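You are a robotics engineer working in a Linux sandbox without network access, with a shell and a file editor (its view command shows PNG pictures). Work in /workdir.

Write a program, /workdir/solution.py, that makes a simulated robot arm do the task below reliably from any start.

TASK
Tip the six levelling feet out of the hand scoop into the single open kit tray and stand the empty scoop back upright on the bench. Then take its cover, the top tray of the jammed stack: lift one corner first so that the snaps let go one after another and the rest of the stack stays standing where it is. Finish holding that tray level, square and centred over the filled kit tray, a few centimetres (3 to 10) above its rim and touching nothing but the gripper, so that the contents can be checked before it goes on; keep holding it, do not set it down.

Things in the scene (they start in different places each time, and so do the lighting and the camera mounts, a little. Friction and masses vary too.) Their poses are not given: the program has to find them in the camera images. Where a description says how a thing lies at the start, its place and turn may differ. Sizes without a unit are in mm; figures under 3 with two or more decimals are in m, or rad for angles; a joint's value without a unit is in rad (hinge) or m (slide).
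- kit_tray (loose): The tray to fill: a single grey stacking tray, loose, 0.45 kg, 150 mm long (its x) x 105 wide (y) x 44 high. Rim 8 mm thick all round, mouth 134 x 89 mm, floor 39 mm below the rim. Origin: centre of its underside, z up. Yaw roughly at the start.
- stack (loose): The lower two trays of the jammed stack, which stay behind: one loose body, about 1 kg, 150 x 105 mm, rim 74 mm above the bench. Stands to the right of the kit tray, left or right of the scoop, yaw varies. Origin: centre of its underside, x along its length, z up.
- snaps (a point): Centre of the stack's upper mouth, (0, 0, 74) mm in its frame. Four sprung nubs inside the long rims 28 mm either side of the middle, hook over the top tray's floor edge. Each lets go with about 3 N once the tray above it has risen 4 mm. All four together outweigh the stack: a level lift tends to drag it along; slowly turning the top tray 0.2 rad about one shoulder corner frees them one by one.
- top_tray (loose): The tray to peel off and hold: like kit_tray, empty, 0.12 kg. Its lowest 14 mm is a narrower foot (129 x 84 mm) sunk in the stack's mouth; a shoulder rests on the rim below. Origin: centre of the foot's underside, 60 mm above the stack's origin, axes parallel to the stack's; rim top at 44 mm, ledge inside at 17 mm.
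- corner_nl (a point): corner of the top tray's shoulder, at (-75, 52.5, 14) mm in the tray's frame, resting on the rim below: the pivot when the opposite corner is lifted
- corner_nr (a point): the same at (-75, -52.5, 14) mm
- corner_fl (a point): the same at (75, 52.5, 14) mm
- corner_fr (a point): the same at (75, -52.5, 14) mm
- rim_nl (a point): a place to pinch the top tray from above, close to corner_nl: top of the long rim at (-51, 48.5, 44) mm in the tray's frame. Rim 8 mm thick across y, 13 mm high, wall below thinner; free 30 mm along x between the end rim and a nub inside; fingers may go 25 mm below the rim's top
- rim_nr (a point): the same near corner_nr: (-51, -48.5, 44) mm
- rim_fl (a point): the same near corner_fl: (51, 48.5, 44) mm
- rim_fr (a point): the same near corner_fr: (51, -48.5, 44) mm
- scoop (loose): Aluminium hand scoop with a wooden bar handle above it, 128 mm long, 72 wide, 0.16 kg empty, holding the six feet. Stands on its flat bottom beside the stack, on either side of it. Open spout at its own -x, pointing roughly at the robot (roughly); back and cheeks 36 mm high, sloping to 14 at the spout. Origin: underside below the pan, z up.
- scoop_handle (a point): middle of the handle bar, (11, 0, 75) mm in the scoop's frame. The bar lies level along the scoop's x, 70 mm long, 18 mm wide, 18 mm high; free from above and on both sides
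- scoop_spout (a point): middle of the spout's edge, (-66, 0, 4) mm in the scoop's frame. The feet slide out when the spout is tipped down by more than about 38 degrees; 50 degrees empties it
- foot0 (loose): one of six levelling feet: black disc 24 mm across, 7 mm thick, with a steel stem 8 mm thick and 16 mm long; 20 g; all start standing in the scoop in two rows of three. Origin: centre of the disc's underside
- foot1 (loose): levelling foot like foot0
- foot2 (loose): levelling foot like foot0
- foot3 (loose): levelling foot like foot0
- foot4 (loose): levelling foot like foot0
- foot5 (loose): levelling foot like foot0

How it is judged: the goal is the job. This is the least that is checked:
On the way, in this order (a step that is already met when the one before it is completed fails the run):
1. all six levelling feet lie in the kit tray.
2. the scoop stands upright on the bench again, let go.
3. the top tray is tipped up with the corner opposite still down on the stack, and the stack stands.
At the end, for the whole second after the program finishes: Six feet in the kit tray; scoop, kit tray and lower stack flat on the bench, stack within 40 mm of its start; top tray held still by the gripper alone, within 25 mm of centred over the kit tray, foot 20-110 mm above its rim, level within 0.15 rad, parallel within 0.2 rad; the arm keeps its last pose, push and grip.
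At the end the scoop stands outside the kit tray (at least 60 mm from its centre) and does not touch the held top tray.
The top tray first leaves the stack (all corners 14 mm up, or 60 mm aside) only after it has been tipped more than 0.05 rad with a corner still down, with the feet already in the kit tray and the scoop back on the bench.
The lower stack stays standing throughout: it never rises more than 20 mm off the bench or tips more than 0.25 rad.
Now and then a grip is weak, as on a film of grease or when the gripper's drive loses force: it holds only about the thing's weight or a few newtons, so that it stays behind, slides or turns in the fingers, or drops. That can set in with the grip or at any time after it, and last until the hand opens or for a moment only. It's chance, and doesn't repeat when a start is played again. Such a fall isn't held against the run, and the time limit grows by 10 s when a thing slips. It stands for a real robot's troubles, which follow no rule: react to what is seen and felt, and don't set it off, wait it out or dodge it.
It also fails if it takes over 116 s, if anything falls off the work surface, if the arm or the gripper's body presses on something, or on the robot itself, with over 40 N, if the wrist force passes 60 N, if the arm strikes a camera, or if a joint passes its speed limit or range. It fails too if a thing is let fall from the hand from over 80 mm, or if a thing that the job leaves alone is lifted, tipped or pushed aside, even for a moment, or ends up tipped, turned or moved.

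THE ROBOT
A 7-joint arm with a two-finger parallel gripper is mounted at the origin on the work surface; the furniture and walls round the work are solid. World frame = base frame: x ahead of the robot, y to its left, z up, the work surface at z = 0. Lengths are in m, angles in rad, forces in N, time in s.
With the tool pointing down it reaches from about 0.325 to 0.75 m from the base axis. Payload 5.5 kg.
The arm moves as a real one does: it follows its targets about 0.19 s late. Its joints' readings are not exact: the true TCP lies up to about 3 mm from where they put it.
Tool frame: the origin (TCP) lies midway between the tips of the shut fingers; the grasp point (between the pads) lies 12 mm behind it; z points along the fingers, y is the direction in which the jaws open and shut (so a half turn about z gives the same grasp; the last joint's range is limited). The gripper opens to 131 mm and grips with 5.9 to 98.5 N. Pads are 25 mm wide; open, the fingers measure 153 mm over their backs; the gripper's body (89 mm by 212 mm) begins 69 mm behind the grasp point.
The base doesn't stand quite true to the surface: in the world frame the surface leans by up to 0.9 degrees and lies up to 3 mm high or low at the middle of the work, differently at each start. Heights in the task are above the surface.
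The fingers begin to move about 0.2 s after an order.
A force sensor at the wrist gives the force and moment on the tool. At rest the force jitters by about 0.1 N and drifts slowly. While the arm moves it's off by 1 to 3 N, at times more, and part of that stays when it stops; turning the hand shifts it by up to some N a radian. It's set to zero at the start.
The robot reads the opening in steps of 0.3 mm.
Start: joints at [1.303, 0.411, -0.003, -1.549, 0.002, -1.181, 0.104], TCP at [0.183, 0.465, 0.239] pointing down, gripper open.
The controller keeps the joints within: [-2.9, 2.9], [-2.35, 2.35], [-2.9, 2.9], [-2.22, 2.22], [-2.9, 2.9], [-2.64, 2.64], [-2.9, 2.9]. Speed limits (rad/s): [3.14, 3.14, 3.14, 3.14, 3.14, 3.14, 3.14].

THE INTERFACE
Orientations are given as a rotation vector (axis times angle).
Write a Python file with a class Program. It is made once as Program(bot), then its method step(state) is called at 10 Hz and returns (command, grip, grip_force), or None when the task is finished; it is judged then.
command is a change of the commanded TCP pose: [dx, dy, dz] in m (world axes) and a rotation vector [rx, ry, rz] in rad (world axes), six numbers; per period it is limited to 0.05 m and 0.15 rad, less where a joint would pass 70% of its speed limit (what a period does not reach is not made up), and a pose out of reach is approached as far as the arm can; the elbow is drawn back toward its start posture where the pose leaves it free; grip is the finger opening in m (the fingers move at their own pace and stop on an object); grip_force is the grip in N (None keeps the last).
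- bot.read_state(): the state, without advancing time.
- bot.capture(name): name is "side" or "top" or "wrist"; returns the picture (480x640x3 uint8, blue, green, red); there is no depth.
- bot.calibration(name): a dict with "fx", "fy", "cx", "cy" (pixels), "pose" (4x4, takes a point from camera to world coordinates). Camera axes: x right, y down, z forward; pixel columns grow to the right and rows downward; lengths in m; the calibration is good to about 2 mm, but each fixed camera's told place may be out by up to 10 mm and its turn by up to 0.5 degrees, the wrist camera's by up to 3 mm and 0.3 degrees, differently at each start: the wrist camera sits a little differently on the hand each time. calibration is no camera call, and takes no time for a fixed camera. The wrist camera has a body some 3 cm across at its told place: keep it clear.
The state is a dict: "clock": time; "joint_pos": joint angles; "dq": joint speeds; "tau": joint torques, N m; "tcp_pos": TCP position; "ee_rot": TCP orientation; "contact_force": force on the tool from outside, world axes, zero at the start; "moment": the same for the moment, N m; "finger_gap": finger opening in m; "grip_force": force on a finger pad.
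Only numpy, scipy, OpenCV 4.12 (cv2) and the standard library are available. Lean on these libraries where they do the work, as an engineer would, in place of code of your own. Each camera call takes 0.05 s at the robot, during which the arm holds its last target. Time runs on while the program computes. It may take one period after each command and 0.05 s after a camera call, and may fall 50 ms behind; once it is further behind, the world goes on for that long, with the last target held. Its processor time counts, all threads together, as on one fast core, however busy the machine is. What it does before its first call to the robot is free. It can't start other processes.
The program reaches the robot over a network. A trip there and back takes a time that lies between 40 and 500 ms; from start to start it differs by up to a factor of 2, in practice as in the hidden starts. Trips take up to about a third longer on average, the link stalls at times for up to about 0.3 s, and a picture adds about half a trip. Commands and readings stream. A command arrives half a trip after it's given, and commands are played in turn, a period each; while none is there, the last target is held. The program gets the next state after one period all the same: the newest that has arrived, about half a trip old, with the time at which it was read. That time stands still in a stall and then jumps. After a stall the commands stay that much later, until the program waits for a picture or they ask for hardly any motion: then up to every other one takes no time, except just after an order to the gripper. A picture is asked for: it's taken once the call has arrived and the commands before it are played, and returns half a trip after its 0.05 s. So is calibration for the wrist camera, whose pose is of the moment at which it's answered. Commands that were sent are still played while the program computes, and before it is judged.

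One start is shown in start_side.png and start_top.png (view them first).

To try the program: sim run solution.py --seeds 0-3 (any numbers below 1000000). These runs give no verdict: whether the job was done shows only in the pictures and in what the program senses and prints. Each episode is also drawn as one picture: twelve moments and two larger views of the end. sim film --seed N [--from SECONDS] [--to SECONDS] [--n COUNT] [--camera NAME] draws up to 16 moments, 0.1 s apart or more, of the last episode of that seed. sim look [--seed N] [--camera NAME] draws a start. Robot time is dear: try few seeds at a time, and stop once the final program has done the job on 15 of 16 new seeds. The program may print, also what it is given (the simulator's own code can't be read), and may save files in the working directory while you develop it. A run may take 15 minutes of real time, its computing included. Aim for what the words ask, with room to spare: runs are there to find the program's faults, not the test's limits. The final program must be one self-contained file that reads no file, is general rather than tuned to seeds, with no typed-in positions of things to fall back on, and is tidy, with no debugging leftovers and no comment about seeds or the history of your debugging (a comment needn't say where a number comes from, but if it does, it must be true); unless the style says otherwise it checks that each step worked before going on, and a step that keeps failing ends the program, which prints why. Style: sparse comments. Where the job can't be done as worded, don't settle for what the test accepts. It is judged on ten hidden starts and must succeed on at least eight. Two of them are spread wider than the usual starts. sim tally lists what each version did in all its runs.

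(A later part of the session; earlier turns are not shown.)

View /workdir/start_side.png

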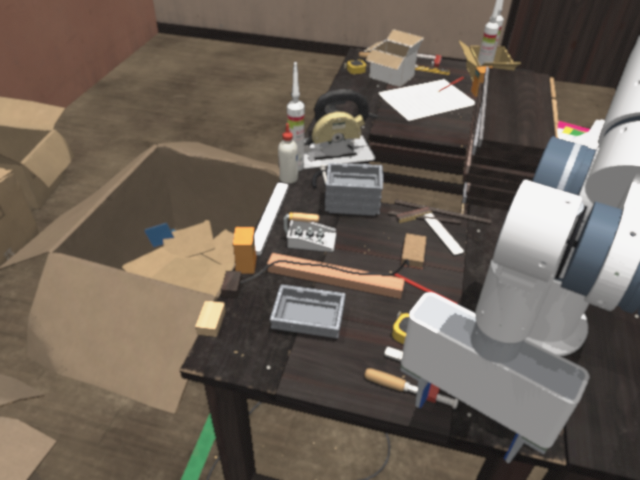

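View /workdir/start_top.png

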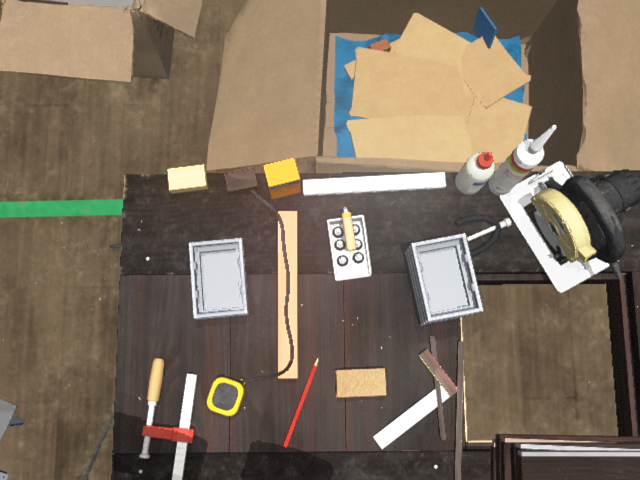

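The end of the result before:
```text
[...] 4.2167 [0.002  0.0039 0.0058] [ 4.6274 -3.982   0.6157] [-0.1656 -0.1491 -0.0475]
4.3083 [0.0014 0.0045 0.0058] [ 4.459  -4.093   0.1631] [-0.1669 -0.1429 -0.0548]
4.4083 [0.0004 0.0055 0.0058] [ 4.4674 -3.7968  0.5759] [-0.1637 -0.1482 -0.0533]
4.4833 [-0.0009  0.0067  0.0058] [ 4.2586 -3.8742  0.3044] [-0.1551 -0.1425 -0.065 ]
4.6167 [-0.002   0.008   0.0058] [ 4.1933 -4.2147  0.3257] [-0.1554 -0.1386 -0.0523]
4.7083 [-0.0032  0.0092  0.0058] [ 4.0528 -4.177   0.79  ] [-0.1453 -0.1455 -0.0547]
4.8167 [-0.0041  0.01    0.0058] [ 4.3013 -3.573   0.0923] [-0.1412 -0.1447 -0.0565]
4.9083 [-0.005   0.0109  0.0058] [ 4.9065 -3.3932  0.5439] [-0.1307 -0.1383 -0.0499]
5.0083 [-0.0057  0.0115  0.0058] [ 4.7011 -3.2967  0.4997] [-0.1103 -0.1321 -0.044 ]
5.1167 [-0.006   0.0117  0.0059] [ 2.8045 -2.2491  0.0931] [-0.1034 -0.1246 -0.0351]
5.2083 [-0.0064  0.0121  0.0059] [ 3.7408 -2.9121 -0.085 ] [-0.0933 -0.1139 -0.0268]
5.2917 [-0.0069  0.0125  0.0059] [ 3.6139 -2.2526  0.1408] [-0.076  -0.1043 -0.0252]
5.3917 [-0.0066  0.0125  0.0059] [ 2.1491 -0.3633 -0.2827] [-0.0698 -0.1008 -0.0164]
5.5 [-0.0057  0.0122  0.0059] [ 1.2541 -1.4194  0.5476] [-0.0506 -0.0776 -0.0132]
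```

```bash
cd /workdir; cat > tri.py <<'E'
import numpy as np,pickle,cv2
np.set_printoptions(precision=4,suppress=True,linewidth=200)
log,pics=pickle.load(open('d/probe1.pkl','rb'))
def ray(i,x0,y0,u,v):
    c=pics[i-1][2];u=x0+(u+.5)/3-.5;v=y0+(v+.5)/3-.5
    d=c['pose'][:3,:3]@[(u-c['cx'])/c['fx'],(v-c['cy'])/c['fy'],1];return c['pose'][:3,3],d/np.linalg.norm(d)
def tri(a,b,c):
    rs=[ray(9,200,110,*a),ray(10,210,80,b[0]-750,b[1]),ray(12,70,0,c[0],c[1]-750)]
    A=sum(np.eye(3)-np.outer(d,d) for o,d in rs);B=sum((np.eye(3)-np.outer(d,d))@o for o,d in rs)
    p=np.linalg.solve(A,B);return p*1000,[round(1000*np.linalg.norm(np.cross(p-o,d)),1) for o,d in rs]
print('backL',tri((167,168),(1327,171),(96,869)))
print('backR',tri((591,151),(1327,498),(502,854)))
print('spL',tri((214,733),(815,187),(212,1473)))
print('spR',tri((573,721),(836,492),(563,1462)))
print('hend',tri((397,660),(978,372),(275,1302)))
print('ferr',tri((384,181),(1358,360),(227,808)))
print('ferr2',tri((384,238),(1318,362),(229,866)))
print('post',tri((379,78),(1418,353),(222,740)))
for i,pts in {2:[(300,300),(100,300),(340,170),(330,250),(500,250),(300,60)],11:[(330,200),(200,300),(480,200),(500,300),(170,220),(120,150)],9:[(320,325),(200,200),(560,280),(325,260)],1:[(216,299),(435,245),(360,270),(250,250),(330,330),(500,380)]}.items():
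    print(i,[cv2.blur(pics[i-1][1],(5,5))[v,u].tolist() for u,v in pts])
o=[]
for i in [1,2,4,7,9,11]:
    im=cv2.GaussianBlur(pics[i-1][1].astype('f4'),(0,0),.8)+8
    L=np.log(im); f=np.minimum(L[...,0],np.log(120))+2.5*np.clip(L[...,0]-L[...,2],-.3,.05)
    o.append(np.clip((f-3)*125,0,255))
cv2.imwrite('m.png',np.vstack([np.hstack(o[:3]),np.hstack(o[3:])]))
E
python3 tri.py
```

View /workdir/m.png

```text
backL (array([625.955 , -81.8552,  46.3923]), [np.float64(1.3), np.float64(1.6), np.float64(1.7)])
backR (array([ 628.6367, -154.5416,   45.8801]), [np.float64(1.3), np.float64(1.7), np.float64(1.9)])
spL (array([510.821 , -85.3512,  24.0807]), [np.float64(1.4), np.float64(1.4), np.float64(1.3)])
spR (array([ 512.596 , -158.692 ,   21.7047]), [np.float64(1.3), np.float64(1.4), np.float64(1.2)])
hend (array([ 552.257 , -120.9519,   84.8041]), [np.float64(1.1), np.float64(1.4), np.float64(1.3)])
ferr (array([ 626.9602, -118.6391,   84.572 ]), [np.float64(1.1), np.float64(1.5), np.float64(1.1)])
ferr2 (array([ 618.7044, -118.7564,   85.8722]), [np.float64(1.2), np.float64(1.7), np.float64(1.4)])
post (array([ 640.0168, -117.4397,   78.1309]), [np.float64(1.7), np.float64(2.0), np.float64(3.0)])
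2 [[43, 45, 51], [83, 90, 102], [233, 231, 229], [117, 116, 112], [48, 51, 56], [58, 65, 73]]
11 [[87, 86, 83], [48, 53, 60], [33, 36, 39], [66, 87, 104], [254, 255, 255], [142, 211, 249]]
9 [[48, 72, 96], [31, 34, 37], [57, 56, 55], [50, 75, 100]]
1 [[214, 216, 217], [196, 197, 197], [255, 255, 255], [52, 57, 64], [68, 75, 87], [83, 109, 130]]
[ WARN:0@0.109] global loadsave.cpp:1063 imwrite_ Unsupported depth image for selected encoder is fallbacked to CV_8U.
```

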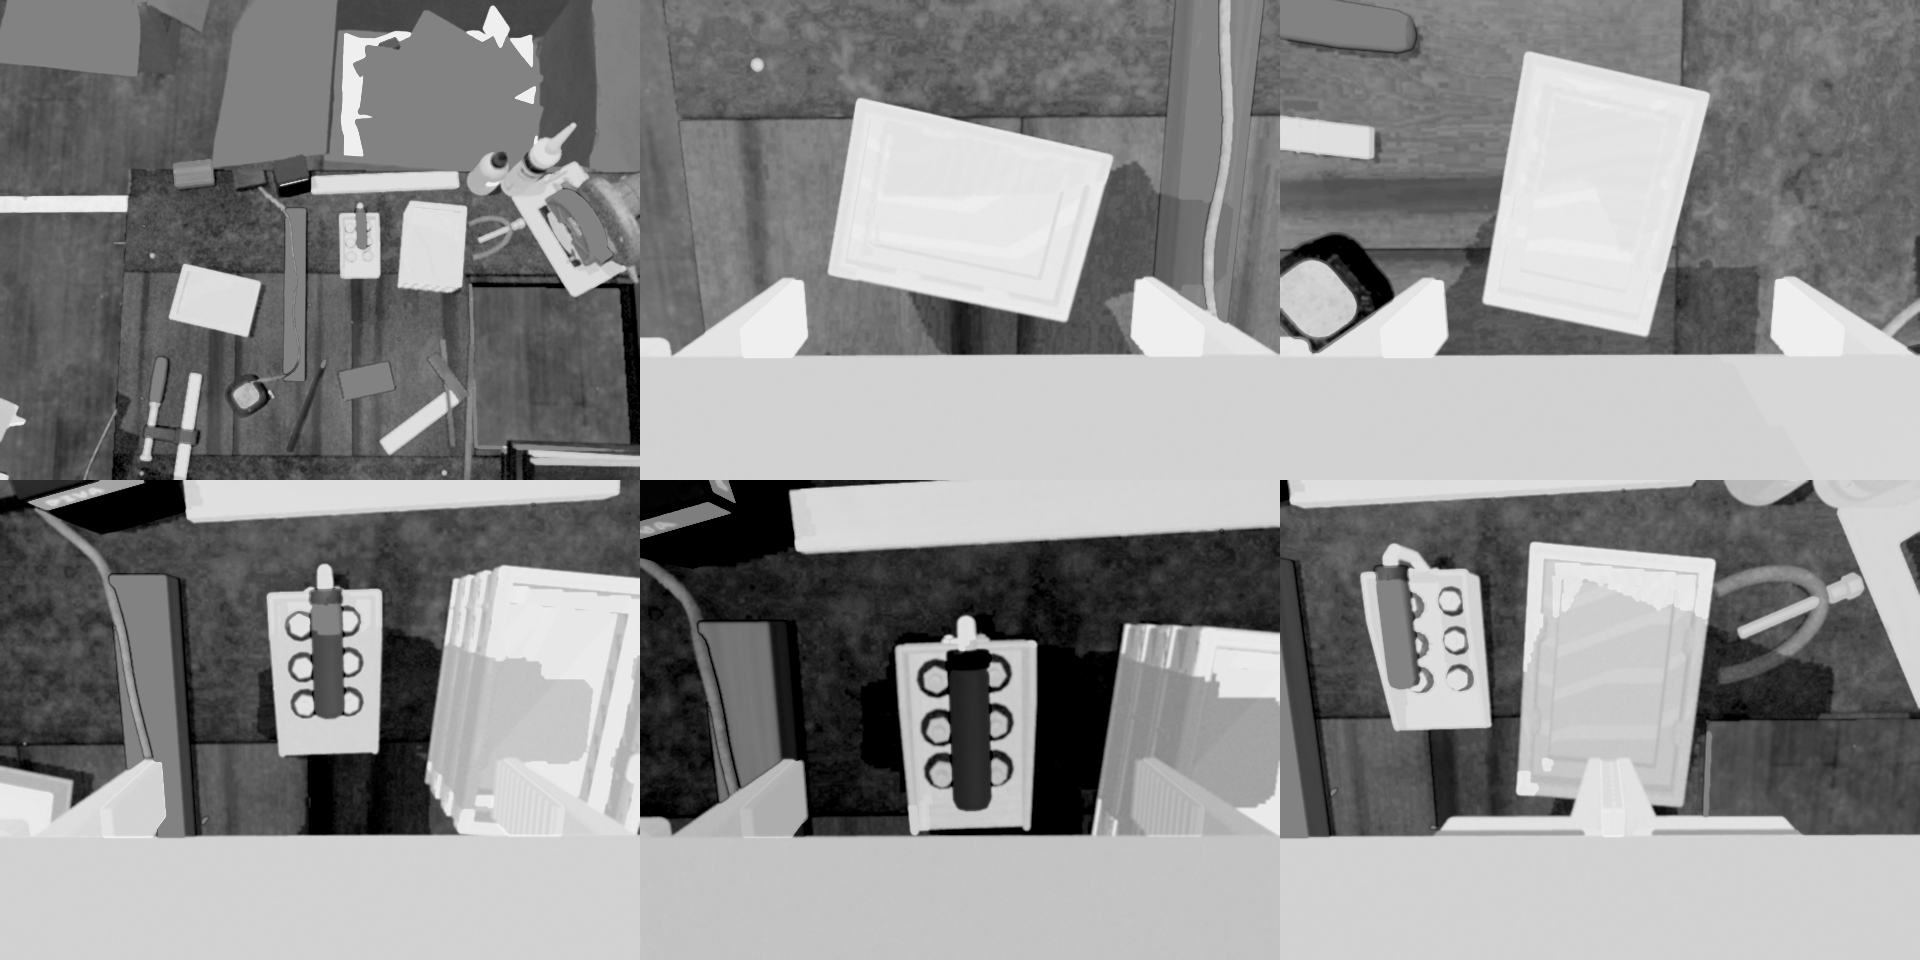

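```bash
cd /workdir; cat > vis.py <<'E'
import cv2
import numpy as np
from scipy.optimize import least_squares
from scipy.spatial.transform import Rotation as Rot

cv2.setNumThreads(1)


def pose(p=(0, 0, 0), rotvec=(0, 0, 0)):
    T = np.eye(4)
    T[:3, :3] = cv2.Rodrigues(np.array(rotvec, float))[0]
    T[:3, 3] = p
    return T


inv = np.linalg.inv


def apply(T, pts):
    return np.asarray(pts) @ T[:3, :3].T + T[:3, 3]


def rotvec_of(T):
    return Rot.from_matrix(T[:3, :3]).as_rotvec()


def yaw_of(T):
    return np.arctan2(T[1, 0], T[0, 0])


def slab(x0, x1, half_y, *heights):
    return [(x, y, z) for x in (x0, x1) for y in (-half_y, half_y) for z in heights]


# A model is a list of convex parts: (corner points, +1 if greyer than what lies round it, else -1).
TRAY = [(np.array(slab(-74.6, 74.6, 52.1, 32, 42.5) + slab(-64.5, 64.5, 42, 0)) / 1000, 1)]
STACK = [(np.array(slab(-74.6, 74.6, 52.1, -46, 42.5)) / 1000, 1)]
PAN = np.array(slab(-66, 50, 36, 0) + slab(-66, -65.5, 36.5, 14) + slab(12, 51, 36.5, 36)) / 1000
BAR = np.array(slab(-24, 50, 9, 69, 81) + slab(-24, 50, 6, 66, 84)) / 1000
SCOOP = [(PAN, 1), (BAR, -1)]


class View:
    def __init__(self, image, calib, camera_pose, hidden=None):
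        self.image, self.pose, self.hidden = image, camera_pose, hidden
        self.f = np.array([calib["fx"], calib["fy"]])
        self.c = np.array([calib["cx"], calib["cy"]])
        self.to_camera = inv(camera_pose)
        smooth = cv2.GaussianBlur(image.astype(np.float32), (0, 0), 0.8) + 8
        self.blue = np.ascontiguousarray(smooth[..., 0])
        self.tint = np.log(self.blue / smooth[..., 2])
        # High on grey plastic and aluminium, low on the bench and on wood, lit or in shadow.
        self.grey = np.log(np.minimum(self.blue, 120) / 120) + 2.5 * np.clip(self.tint, -0.3, 0.05)

    def project(self, pts):
        q = apply(self.to_camera, pts)
        return q[..., :2] / np.maximum(q[..., 2:], 0.01) * self.f + self.c

    def on_plane(self, px, z):
        ray = self.pose[:3, :3] @ np.r_[(np.asarray(px) - self.c) / self.f, 1]
        return self.pose[:3, 3] + ray * (z - self.pose[2, 3]) / ray[2]

    def sample(self, channel, px):
        px = np.atleast_2d(px).astype(np.float32)
        px = px if px.ndim == 3 else px[None]
        return cv2.remap(channel, px, None, cv2.INTER_LINEAR, borderMode=cv2.BORDER_REPLICATE)

    def sees(self, px):
        ok = np.all((px > 3) & (px < (636, 476)), axis=-1)
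        if self.hidden is not None:
            ok &= self.sample(self.hidden, px).reshape(ok.shape) == 0
        return ok


def outline(model, T, view, spacing=5):
    """Visible silhouette: model points, their pixels, and the image direction away from grey."""
    pts, normals, weights = [], [], []
    hulls = []
    for corners, sign in model:
        px = view.project(apply(T, corners))
        order = cv2.convexHull(px.astype(np.float32), returnPoints=False).ravel()
        hulls.append(px[order].astype(np.float32))
        for a, b in zip(order, np.roll(order, -1)):
            d = px[b] - px[a]
            length = np.hypot(*d)
            n = int(min(length, 600) / spacing)
            if n < 2:
                continue
            u = (np.arange(n)[:, None] + 0.5) / n
            pts.append(corners[a] + u * (corners[b] - corners[a]))
            normals.append(np.tile(sign * np.array([d[1], -d[0]]) / length, (n, 1)))
            weights.append(np.full(n, sign))
    if not pts:
        return np.zeros((0, 3)), np.zeros((0, 2)), np.zeros((0, 2))
    pts, normals, signs = np.vstack(pts), np.vstack(normals), np.concatenate(weights)
    px = view.project(apply(T, pts))
    keep = view.sees(px)
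    if len(hulls) == 2:
        # The pan's edge is lost behind the bar, and the bar shows well only against the pan.
        for i in np.flatnonzero(keep):
            other = hulls[1] if signs[i] > 0 else hulls[0]
            depth = cv2.pointPolygonTest(other, tuple(map(float, px[i])), True)
            keep[i] = depth < -4 if signs[i] > 0 else depth > 3
    return pts[keep], px[keep], normals[keep]


def find_edges(view, px, normals, reach):
    """Offset along each normal to the best step down in greyness, and whether there is one."""
    offsets = np.arange(-reach - 3, reach + 4)
    line = px[:, None] + offsets[:, None] * normals[:, None]
    grey, blue = view.sample(view.grey, line), view.sample(view.blue, line)
    step = (grey[:, :-4] - grey[:, 4:]) * view.sees(line)[:, 2:-2]
    nearness = 1 - 0.4 * (offsets[2:-2] / (reach + 1)) ** 2
    best = 1 + np.argmax((np.minimum(step, 1.2) * nearness + 0.2 * step)[:, 1:-1], axis=1)
    rows = np.arange(len(px))[:, None]
    window = best[:, None] + 2 + np.arange(-3, 3)
    drop = np.maximum(blue[rows, window] - blue[rows, window + 1], 0) ** 2 + 1e-3
    found = (drop * (offsets[window] + 0.5)).sum(1) / drop.sum(1)
    return found, step[rows[:, 0], best] > 0.3


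def nudge(T, d):
    out = pose(rotvec=d[3:]) @ T
    out[:3, 3] = T[:3, 3] + d[:3]
    return out


def fit(model, start, views, sigma, reaches=(12, 6, 3, 3)):
    """Refine a pose, held to `start` by the spreads `sigma`; also the share of outline confirmed."""
    d, T = np.zeros(6), start
    for reach in reaches:
        matches = []
        for view in views:
            pts, px, normals = outline(model, T, view)
            if len(pts) < 12:
                continue
            found, ok = find_edges(view, px, normals, reach)
            matches.append((view, pts[ok], normals[ok], (px + found[:, None] * normals)[ok], len(pts)))
        if not matches:
            return start, 0.0

        def misses(d):
            moved = nudge(start, d)
            return np.concatenate([((v.project(apply(moved, p)) - e) * n).sum(1) for v, p, n, e, _ in matches])

        scale = max(reach / 3, 0.8)

        def cost(d):
            r = misses(d) / scale
            return np.r_[np.sign(r) * np.sqrt(np.log1p(r * r)) * 0.5, d / sigma]

        d = least_squares(cost, d, x_scale=[0.002] * 3 + [0.02] * 3, max_nfev=8, ftol=1e-3).x
        T = nudge(start, d)
    return T, (np.abs(misses(d)) < 1.5).sum() / sum(m[-1] for m in matches)


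def slide(model, T, view, radius, turns=(0,)):
    """Coarse search over shifts across the picture and turns about the vertical."""
    gx = cv2.Sobel(view.grey, cv2.CV_32F, 1, 0, ksize=5, scale=1 / 64)
    gy = cv2.Sobel(view.grey, cv2.CV_32F, 0, 1, ksize=5, scale=1 / 64)
    depth = apply(view.to_camera, T[:3, 3])[2]
    r = int(radius * view.f[0] / depth)
    steps = np.arange(-r, r + 1, max(1, min(3, r // 10)))
    shifts = np.stack(np.meshgrid(steps, steps), -1).reshape(-1, 2)
    best = (-1, T)
    for turn in turns:
        turned = nudge(T, [0, 0, 0, 0, 0, turn])
        _, px, normals = outline(model, turned, view, spacing=8)
        if len(px) < 8:
            continue
        at = px + shifts[:, None]
        edge = -(view.sample(gx, at) * normals[:, 0] + view.sample(gy, at) * normals[:, 1])
        score = (np.clip(edge, 0, 0.4) * view.sees(at)).mean(1)
        if score.max() > best[0]:
            middle = apply(turned, model[0][0].mean(0))
            moved = view.on_plane(view.project(middle) + shifts[score.argmax()], middle[2])
            best = (score.max(), nudge(turned, np.r_[moved - middle, 0, 0, 0]))
    return best[1]


def grey_patches(view, size, count):
    """Places and yaws, within the arm's reach, of grey rectangles of about this size."""
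    cell, level = 0.004, 0.04
    xs, ys = np.arange(0.2, 0.82, cell), np.arange(-0.55, 0.55, cell)
    grid = np.stack([*np.meshgrid(xs, ys), np.full((len(ys), len(xs)), level)], -1)
    grey = np.clip((view.sample(view.grey, view.project(grid)) + 0.7) / 0.4, 0, 1)
    u, v = np.meshgrid(*[np.arange(-30, 31) * cell] * 2)
    yaws = np.arange(-np.pi / 2, np.pi / 2, np.pi / 18)
    scores = []
    for yaw in yaws:
        outside = np.maximum(abs(u * np.cos(yaw) + v * np.sin(yaw)) - size[0] / 2,
                             abs(v * np.cos(yaw) - u * np.sin(yaw)) - size[1] / 2)
        body, ring = outside < 0, (outside > 0.002) & (outside < 0.018)
        scores.append(cv2.filter2D(grey, -1, (body / body.sum() - ring / ring.sum()).astype(np.float32)))
    score, turn = np.max(scores, 0), np.argmax(scores, 0)
    score[np.linalg.norm(grid[..., :2], axis=-1) > 0.8] = 0
    for _ in range(count):
        i = np.unravel_index(score.argmax(), score.shape)
        if score[i] < 0.3:
            return
        yield grid[i], yaws[turn[i]]
        score[np.linalg.norm(grid - grid[i], axis=-1) < 0.07] = 0
E
cat > t1.py <<'E'
from vis import *
import pickle,time
np.set_printoptions(precision=4,suppress=True,linewidth=200)
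log,pics=pickle.load(open('d/probe1.pkl','rb'))
def draw(im,model,T,v):
    for p in outline(model,T,v)[1]: cv2.circle(im,tuple(np.round(p).astype(int)),1,(0,0,255),-1)
ct=pics[0][2]
FLAT=np.array([.05,.05,.001,.001,.001,.5])
for f in ['start_top.png']+[f'pics/look_{i}.png' for i in range(1,7)]:
    v=View(cv2.imread(f),ct,ct['pose']);t=time.process_time();print(f)
    for p,y in grey_patches(v,(.155,.11),4):
        print('  ',p,round(y,2),end=' ')
        for m,z in((TRAY,0),(STACK,.06)):
            T=slide(m,pose([*p[:2],z],[0,0,y]),v,.03,(-.1,0,.1)); T,s=fit(m,T,[v],FLAT,(4,2)); print(T[:3,3],round(yaw_of(T),2),round(s,2),end=' | ')
        print()
    for p,y in grey_patches(v,(.12,.075),5):
        print(' s',p,round(y,2),end=' ')
        for k in (0,np.pi):
            T=slide(SCOOP,pose([*p[:2],0],[0,0,y+k]),v,.03,(-.1,0,.1)); T,s=fit(SCOOP,T,[v],FLAT,(4,2)); print(T[:3,3],round(yaw_of(T),2),round(s,2),end=' | ')
        print()
    print(time.process_time()-t)
o=[]
hid=np.zeros((480,640),'u1');hid[350:]=1
for i,m,p,y in [(2,TRAY,(.466,.155,0),1.35),(4,TRAY,(.466,.155,0),1.35),(7,SCOOP,(.58,-.12,0),0),(9,SCOOP,(.58,-.12,0),0),(10,SCOOP,(.58,-.12,0),0),(12,SCOOP,(.58,-.12,0),0),(11,STACK,(.559,-.254,.06),-.08),(12,STACK,(.559,-.254,.06),-.08),(14,STACK,(.559,-.254,.06),-.08)]:
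    n,im,c,st=pics[i-1];v=View(im,c,c['pose'],hid);t=time.process_time()
    T=slide(m,pose(p,[0,0,y]),v,.03);T,s=fit(m,T,[v],np.array([.03,.03,.02,.01,.01,.2]));print(i,T[:3,3],rotvec_of(T),s,time.process_time()-t)
    im=im.copy();draw(im,m,T,v);o.append(im)
cv2.imwrite('m.png',np.vstack([np.hstack(o[i:i+3]) for i in (0,3,6)]))
n,im,c,st=pics[1]
H=inv(pose(st['tcp_pos'],st['ee_rot']))@c['pose'];v=View(im,c,H);g=st['finger_gap']/2
print(v.project(np.array([[x,y,z] for y in(-g,g) for x,z in((.0125,0),(-.0125,0),(.0125,-.024))])))
cv2.imwrite('m2.png',np.hstack([cv2.resize(im[265:365,x:x+100],None,fx=8,fy=8,interpolation=cv2.INTER_NEAREST) for x in(85,480)]))
E
python3 t1.py
```

View /workdir/m.png

View /workdir/m2.png

```text
start_top.png
   [0.508 0.154 0.04 ] 0.17 [ 0.5084  0.1539 -0.0002] 0.09 1.0 | [0.4956 0.1416 0.06  ] 0.1 0.48 | 
   [ 0.508 -0.282  0.04 ] 0.17 [ 0.5046 -0.2706  0.    ] 0.19 0.46 | [ 0.5001 -0.2735  0.0598] 0.19 0.77 | 
   [ 0.576 -0.09   0.04 ] 0.0 [ 0.5797 -0.0815  0.    ] 0.12 0.38 | [ 0.5862 -0.1135  0.06  ] 0.13 0.37 | 
   [ 0.68  -0.386  0.04 ] 1.05 [ 0.6902 -0.3861 -0.0001] 0.82 0.15 | [ 0.6646 -0.3731  0.06  ] 0.95 0.23 | 
 s [ 0.564 -0.098  0.04 ] 0.17 [ 0.5777 -0.0989  0.    ] 0.13 0.89 | [ 0.5618 -0.1008  0.    ] -3.03 0.66 | 
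 s [ 0.468 -0.286  0.04 ] -1.4 [ 0.4713 -0.2962 -0.    ] -1.37 0.46 | [ 0.4692 -0.2861  0.    ] 1.77 0.36 | 
 s [0.468 0.15  0.04 ] -1.57 [ 0.4752  0.1405 -0.    ] -1.48 0.36 | [0.4726 0.1685 0.    ] 1.66 0.37 | 
 s [0.548 0.158 0.04 ] -1.57 [ 0.5486  0.148  -0.    ] -1.52 0.36 | [ 0.5461  0.1751 -0.    ] 1.7 0.38 | 
 s [ 0.548 -0.27   0.04 ] -1.4 [ 0.5519 -0.2809 -0.    ] -1.4 0.44 | [ 0.5493 -0.27    0.    ] 1.8 0.34 | 
0.28136320400000003
pics/look_1.png
   [0.464 0.158 0.04 ] 1.4 [0.466  0.1585 0.0001] 1.34 1.0 | [0.4572 0.1472 0.0599] 1.33 0.5 | 
   [ 0.568 -0.258  0.04 ] -0.17 [ 0.5607 -0.2512  0.    ] -0.1 0.5 | [ 0.563  -0.2539  0.0601] -0.11 1.0 | 
   [ 0.58  -0.114  0.04 ] 0.0 [ 0.5841 -0.1039 -0.    ] -0.0 0.4 | [ 0.587  -0.1342  0.06  ] 0.01 0.37 | 
   [ 0.64  -0.262  0.04 ] 0.0 [ 0.6422 -0.264   0.    ] 0.06 0.33 | [ 0.6242 -0.2601  0.06  ] -0.09 0.41 | 
 s [ 0.568 -0.118  0.04 ] 0.0 [ 0.5806 -0.1203  0.0001] 0.01 0.8 | [ 0.5642 -0.1199  0.    ] 3.13 0.6 | 
 s [ 0.616 -0.266  0.04 ] 1.4 [ 0.6201 -0.2629  0.    ] 1.51 0.38 | [ 0.6188 -0.2751 -0.    ] -1.72 0.46 | 
 s [ 0.52  -0.254  0.04 ] 1.4 [ 0.5262 -0.2529  0.    ] 1.47 0.34 | [ 0.525  -0.2644 -0.    ] -1.67 0.42 | 
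 s [0.472 0.198 0.04 ] -0.17 [ 0.4893  0.1954 -0.    ] -0.28 0.39 | [ 0.4659  0.2008 -0.    ] 2.95 0.36 | 
 s [0.46  0.118 0.04 ] -0.17 [0.4724 0.1208 0.    ] -0.22 0.42 | [ 0.4482  0.1262 -0.    ] 2.92 0.37 | 
0.29041426000000015
pics/look_2.png
   [0.612 0.19  0.04 ] -0.17 [0.6116 0.1899 0.0002] -0.1 1.0 | [0.613  0.1905 0.06  ] -0.11 0.5 | 
   [ 0.6   -0.274  0.04 ] 0.0 [ 0.5886 -0.2631  0.    ] 0.07 0.5 | [ 0.5914 -0.2667  0.0601] 0.07 0.96 | 
   [ 0.576 -0.102  0.04 ] 0.0 [ 0.5833 -0.0827 -0.    ] 0.22 0.4 | [ 0.5844 -0.0757  0.06  ] 0.21 0.33 | 
   [0.54  0.194 0.04 ] 0.0 [0.5698 0.1939 0.0001] -0.1 0.44 | [0.5536 0.1828 0.06  ] -0.1 0.22 | 
 s [ 0.572 -0.102  0.04 ] 0.17 [ 0.5828 -0.0997  0.    ] 0.23 0.89 | [ 0.5669 -0.103   0.    ] -2.92 0.68 | 
 s [0.648 0.182 0.04 ] 1.4 [ 0.6554  0.2017 -0.    ] 1.52 0.36 | [ 0.6537  0.185  -0.    ] -1.73 0.33 | 
 s [0.572 0.194 0.04 ] -1.57 [ 0.5759  0.1876 -0.    ] -1.68 0.37 | [0.5786 0.2101 0.    ] 1.46 0.41 | 
 s [ 0.552 -0.274  0.04 ] -1.57 [ 0.5558 -0.2839  0.    ] -1.49 0.42 | [ 0.5556 -0.2764  0.    ] 1.66 0.34 | 
 s [ 0.648 -0.27   0.04 ] -1.57 [ 0.6493 -0.2786  0.    ] -1.55 0.4 | [ 0.6489 -0.2707  0.    ] 1.69 0.33 | 
0.2784045850000001
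pics/look_3.png
   [0.568 0.234 0.04 ] -0.7 [ 0.5698  0.2347 -0.0001] -0.67 1.0 | [0.5593 0.2177 0.06  ] -0.67 0.48 | 
   [ 0.548 -0.246  0.04 ] -0.17 [ 0.5394 -0.2406  0.    ] -0.08 0.5 | [ 0.5395 -0.2415  0.0598] -0.09 0.98 | 
   [ 0.564 -0.098  0.04 ] 0.0 [ 0.5718 -0.1106 -0.    ] -0.18 0.4 | [ 0.577 -0.069  0.06 ] 0.02 0.31 | 
   [ 0.656 -0.454  0.04 ] 0.35 [ 0.6629 -0.4792 -0.    ] 0.52 0.34 | [ 0.6593 -0.4867  0.06  ] 0.52 0.45 | 
 s [ 0.56  -0.094  0.04 ] -0.17 [ 0.5709 -0.0951  0.0001] -0.19 0.87 | [ 0.5551 -0.092   0.0001] 2.95 0.66 | 
 s [ 0.5   -0.242  0.04 ] -1.57 [ 0.5035 -0.2541 -0.    ] -1.65 0.4 | [ 0.5046 -0.2396  0.    ] 1.49 0.43 | 
 s [ 0.592 -0.25   0.04 ] -1.57 [ 0.593  -0.2618 -0.    ] -1.7 0.46 | [ 0.5942 -0.2472  0.    ] 1.53 0.46 | 
 s [0.54  0.258 0.04 ] 0.87 [0.5531 0.2748 0.    ] 0.9 0.4 | [ 0.5366  0.2539 -0.    ] -2.23 0.35 | 
 s [0.6   0.214 0.04 ] 0.87 [0.6132 0.2278 0.    ] 0.92 0.4 | [ 0.5967  0.2068 -0.    ] -2.25 0.35 | 
0.27323978699999985
pics/look_4.png
   [0.516 0.254 0.04 ] -0.17 [ 0.5152  0.255  -0.0001] -0.13 1.0 | [0.5172 0.259  0.06  ] -0.13 0.55 | 
   [ 0.536 -0.282  0.04 ] -0.17 [ 0.5277 -0.273   0.    ] -0.11 0.5 | [ 0.5285 -0.2745  0.0599] -0.11 0.96 | 
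   [ 0.56  -0.118  0.04 ] 0.0 [ 0.541  -0.0912 -0.    ] 0.03 0.38 | [ 0.5716 -0.1217  0.06  ] 0.05 0.37 | 
   [ 0.556 -0.53   0.04 ] 1.05 [ 0.5646 -0.5092 -0.    ] 0.91 0.17 | [ 0.5742 -0.5069  0.06  ] 1.24 0.23 | 
 s [ 0.552 -0.106  0.04 ] 0.0 [ 0.5646 -0.1066  0.0001] 0.05 0.91 | [ 0.5562 -0.1069  0.    ] -3.11 0.68 | 
 s [ 0.488 -0.274  0.04 ] 1.4 [ 0.4929 -0.2717  0.    ] 1.44 0.43 | [ 0.491  -0.2861 -0.    ] -1.69 0.41 | 
 s [0.476 0.258 0.04 ] 1.4 [0.4823 0.2804 0.    ] 1.43 0.48 | [ 0.4782  0.2531 -0.    ] -1.71 0.36 | 
 s [0.552 0.246 0.04 ] 1.4 [0.5575 0.2704 0.    ] 1.47 0.4 | [ 0.5539  0.2436 -0.    ] -1.74 0.35 | 
 s [ 0.58  -0.286  0.04 ] 1.4 [ 0.5829 -0.283   0.    ] 1.51 0.42 | [ 0.5815 -0.2962 -0.    ] -1.72 0.48 | 
0.28697028199999997
pics/look_5.png
   [0.468 0.202 0.04 ] -0.7 [0.4675 0.2017 0.0001] -0.72 1.0 | [0.4609 0.1876 0.0599] -0.72 0.53 | 
   [ 0.528 -0.098  0.04 ] 0.0 [ 0.5148 -0.0945  0.0001] 0.0 0.52 | [ 0.5173 -0.0939  0.0601] -0.0 1.0 | 
   [ 0.552 -0.242  0.04 ] 0.0 [ 0.5345 -0.263  -0.    ] 0.07 0.38 | [ 0.5629 -0.2638  0.06  ] 0.06 0.38 | 
   [ 0.456 -0.094  0.04 ] 0.0 [ 0.4773 -0.0944  0.    ] 0.0 0.22 | [ 0.4862 -0.0938  0.06  ] -0.0 0.48 | 
 s [ 0.544 -0.246  0.04 ] 0.0 [ 0.5553 -0.2491  0.    ] 0.08 0.91 | [ 0.5477 -0.2499 -0.    ] -3.1 0.68 | 
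 s [ 0.568 -0.098  0.04 ] -1.57 [ 0.5715 -0.1074 -0.    ] -1.61 0.4 | [ 0.5716 -0.088  -0.    ] 1.61 0.39 | 
 s [ 0.48  -0.098  0.04 ] -1.57 [ 0.4791 -0.1076 -0.    ] -1.57 0.38 | [ 0.4792 -0.0875 -0.    ] 1.57 0.39 | 
 s [0.496 0.178 0.04 ] 0.87 [0.5098 0.1905 0.    ] 0.86 0.4 | [ 0.4925  0.1709 -0.    ] -2.3 0.36 | 
 s [0.44 0.23 0.04] 0.87 [ 0.4505  0.2425 -0.    ] 0.83 0.39 | [ 0.4334  0.2232 -0.    ] -2.28 0.36 | 
0.28035482999999983
pics/look_6.png
   [0.516 0.23  0.04 ] -1.57 [ 0.5155  0.2298 -0.0002] -1.52 1.0 | [0.5034 0.2133 0.06  ] -1.52 0.46 | 
   [ 0.584 -0.094  0.04 ] 0.17 [ 0.5791 -0.094   0.0001] 0.13 0.78 | [ 0.5797 -0.0909  0.0598] 0.13 0.94 | 
   [ 0.656 -0.082  0.04 ] 0.17 [ 0.6375 -0.0874  0.    ] 0.09 0.54 | [ 0.6199 -0.0865  0.06  ] 0.09 0.54 | 
   [ 0.568 -0.242  0.04 ] 0.0 [ 0.5725 -0.2467  0.    ] -0.04 0.4 | [ 0.5749 -0.2487  0.06  ] -0.04 0.35 | 
 s [ 0.56 -0.23  0.04] 0.0 [ 0.5692 -0.2326 -0.    ] -0.03 0.98 | [ 0.5586 -0.2321 -0.    ] 3.07 0.66 | 
 s [ 0.544 -0.102  0.04 ] -1.4 [ 0.5469 -0.1121 -0.    ] -1.44 0.38 | [ 0.5439 -0.0902 -0.    ] 1.71 0.35 | 
 s [0.512 0.19  0.04 ] 0.0 [0.536  0.1981 0.    ] 0.05 0.39 | [ 0.5081  0.1966 -0.    ] -3.09 0.35 | 
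 s [0.508 0.266 0.04 ] 0.0 [ 0.5322  0.2708 -0.    ] -0.0 0.38 | [ 0.5046  0.2694 -0.    ] -3.04 0.34 | 
 s [ 0.624 -0.09   0.04 ] -1.57 [ 0.6371 -0.0994 -0.    ] -1.49 0.38 | [ 0.6342 -0.0781 -0.    ] 1.75 0.38 | 
0.2981020550000002
2 [0.4572 0.1584 0.0074] [ 0.0052 -0.0018  1.357 ] 1.0 0.015929036000000174
4 [0.4592 0.1551 0.0077] [ 0.0016 -0.0006  1.3561] 1.0 0.01589497999999967
7 [ 0.5769 -0.1177  0.0069] [ 0.0076 -0.0063  0.0311] 0.8657718120805369 0.016014506999999956
9 [ 0.5769 -0.1182  0.0082] [ 0.0079 -0.0047  0.0321] 0.7572254335260116 0.02208204700000005
10 [ 0.5779 -0.1213  0.0069] [-0.0009 -0.0028  0.0301] 0.9183673469387755 0.015829388000000222
12 [ 0.5757 -0.118   0.0059] [ 0.0193 -0.0045  0.0345] 0.8232044198895028 0.018719544000000088
11 [ 0.5571 -0.2529  0.0643] [ 0.0006 -0.0002 -0.0879] 0.9112426035502958 0.014978594000000012
12 [ 0.5519 -0.2518  0.0634] [ 0.0064  0.0012 -0.0883] 0.66 0.021768686000000148
14 [ 0.5581 -0.2505  0.0637] [ 0.0007  0.0005 -0.0858] 0.8125 0.011455471000000106
[[162.9137 270.8418]
 [167.343  330.3399]
 [140.5918 290.4917]
 [494.2684 271.3834]
 [489.2345 330.921 ]
 [518.6048 291.131 ]]
```

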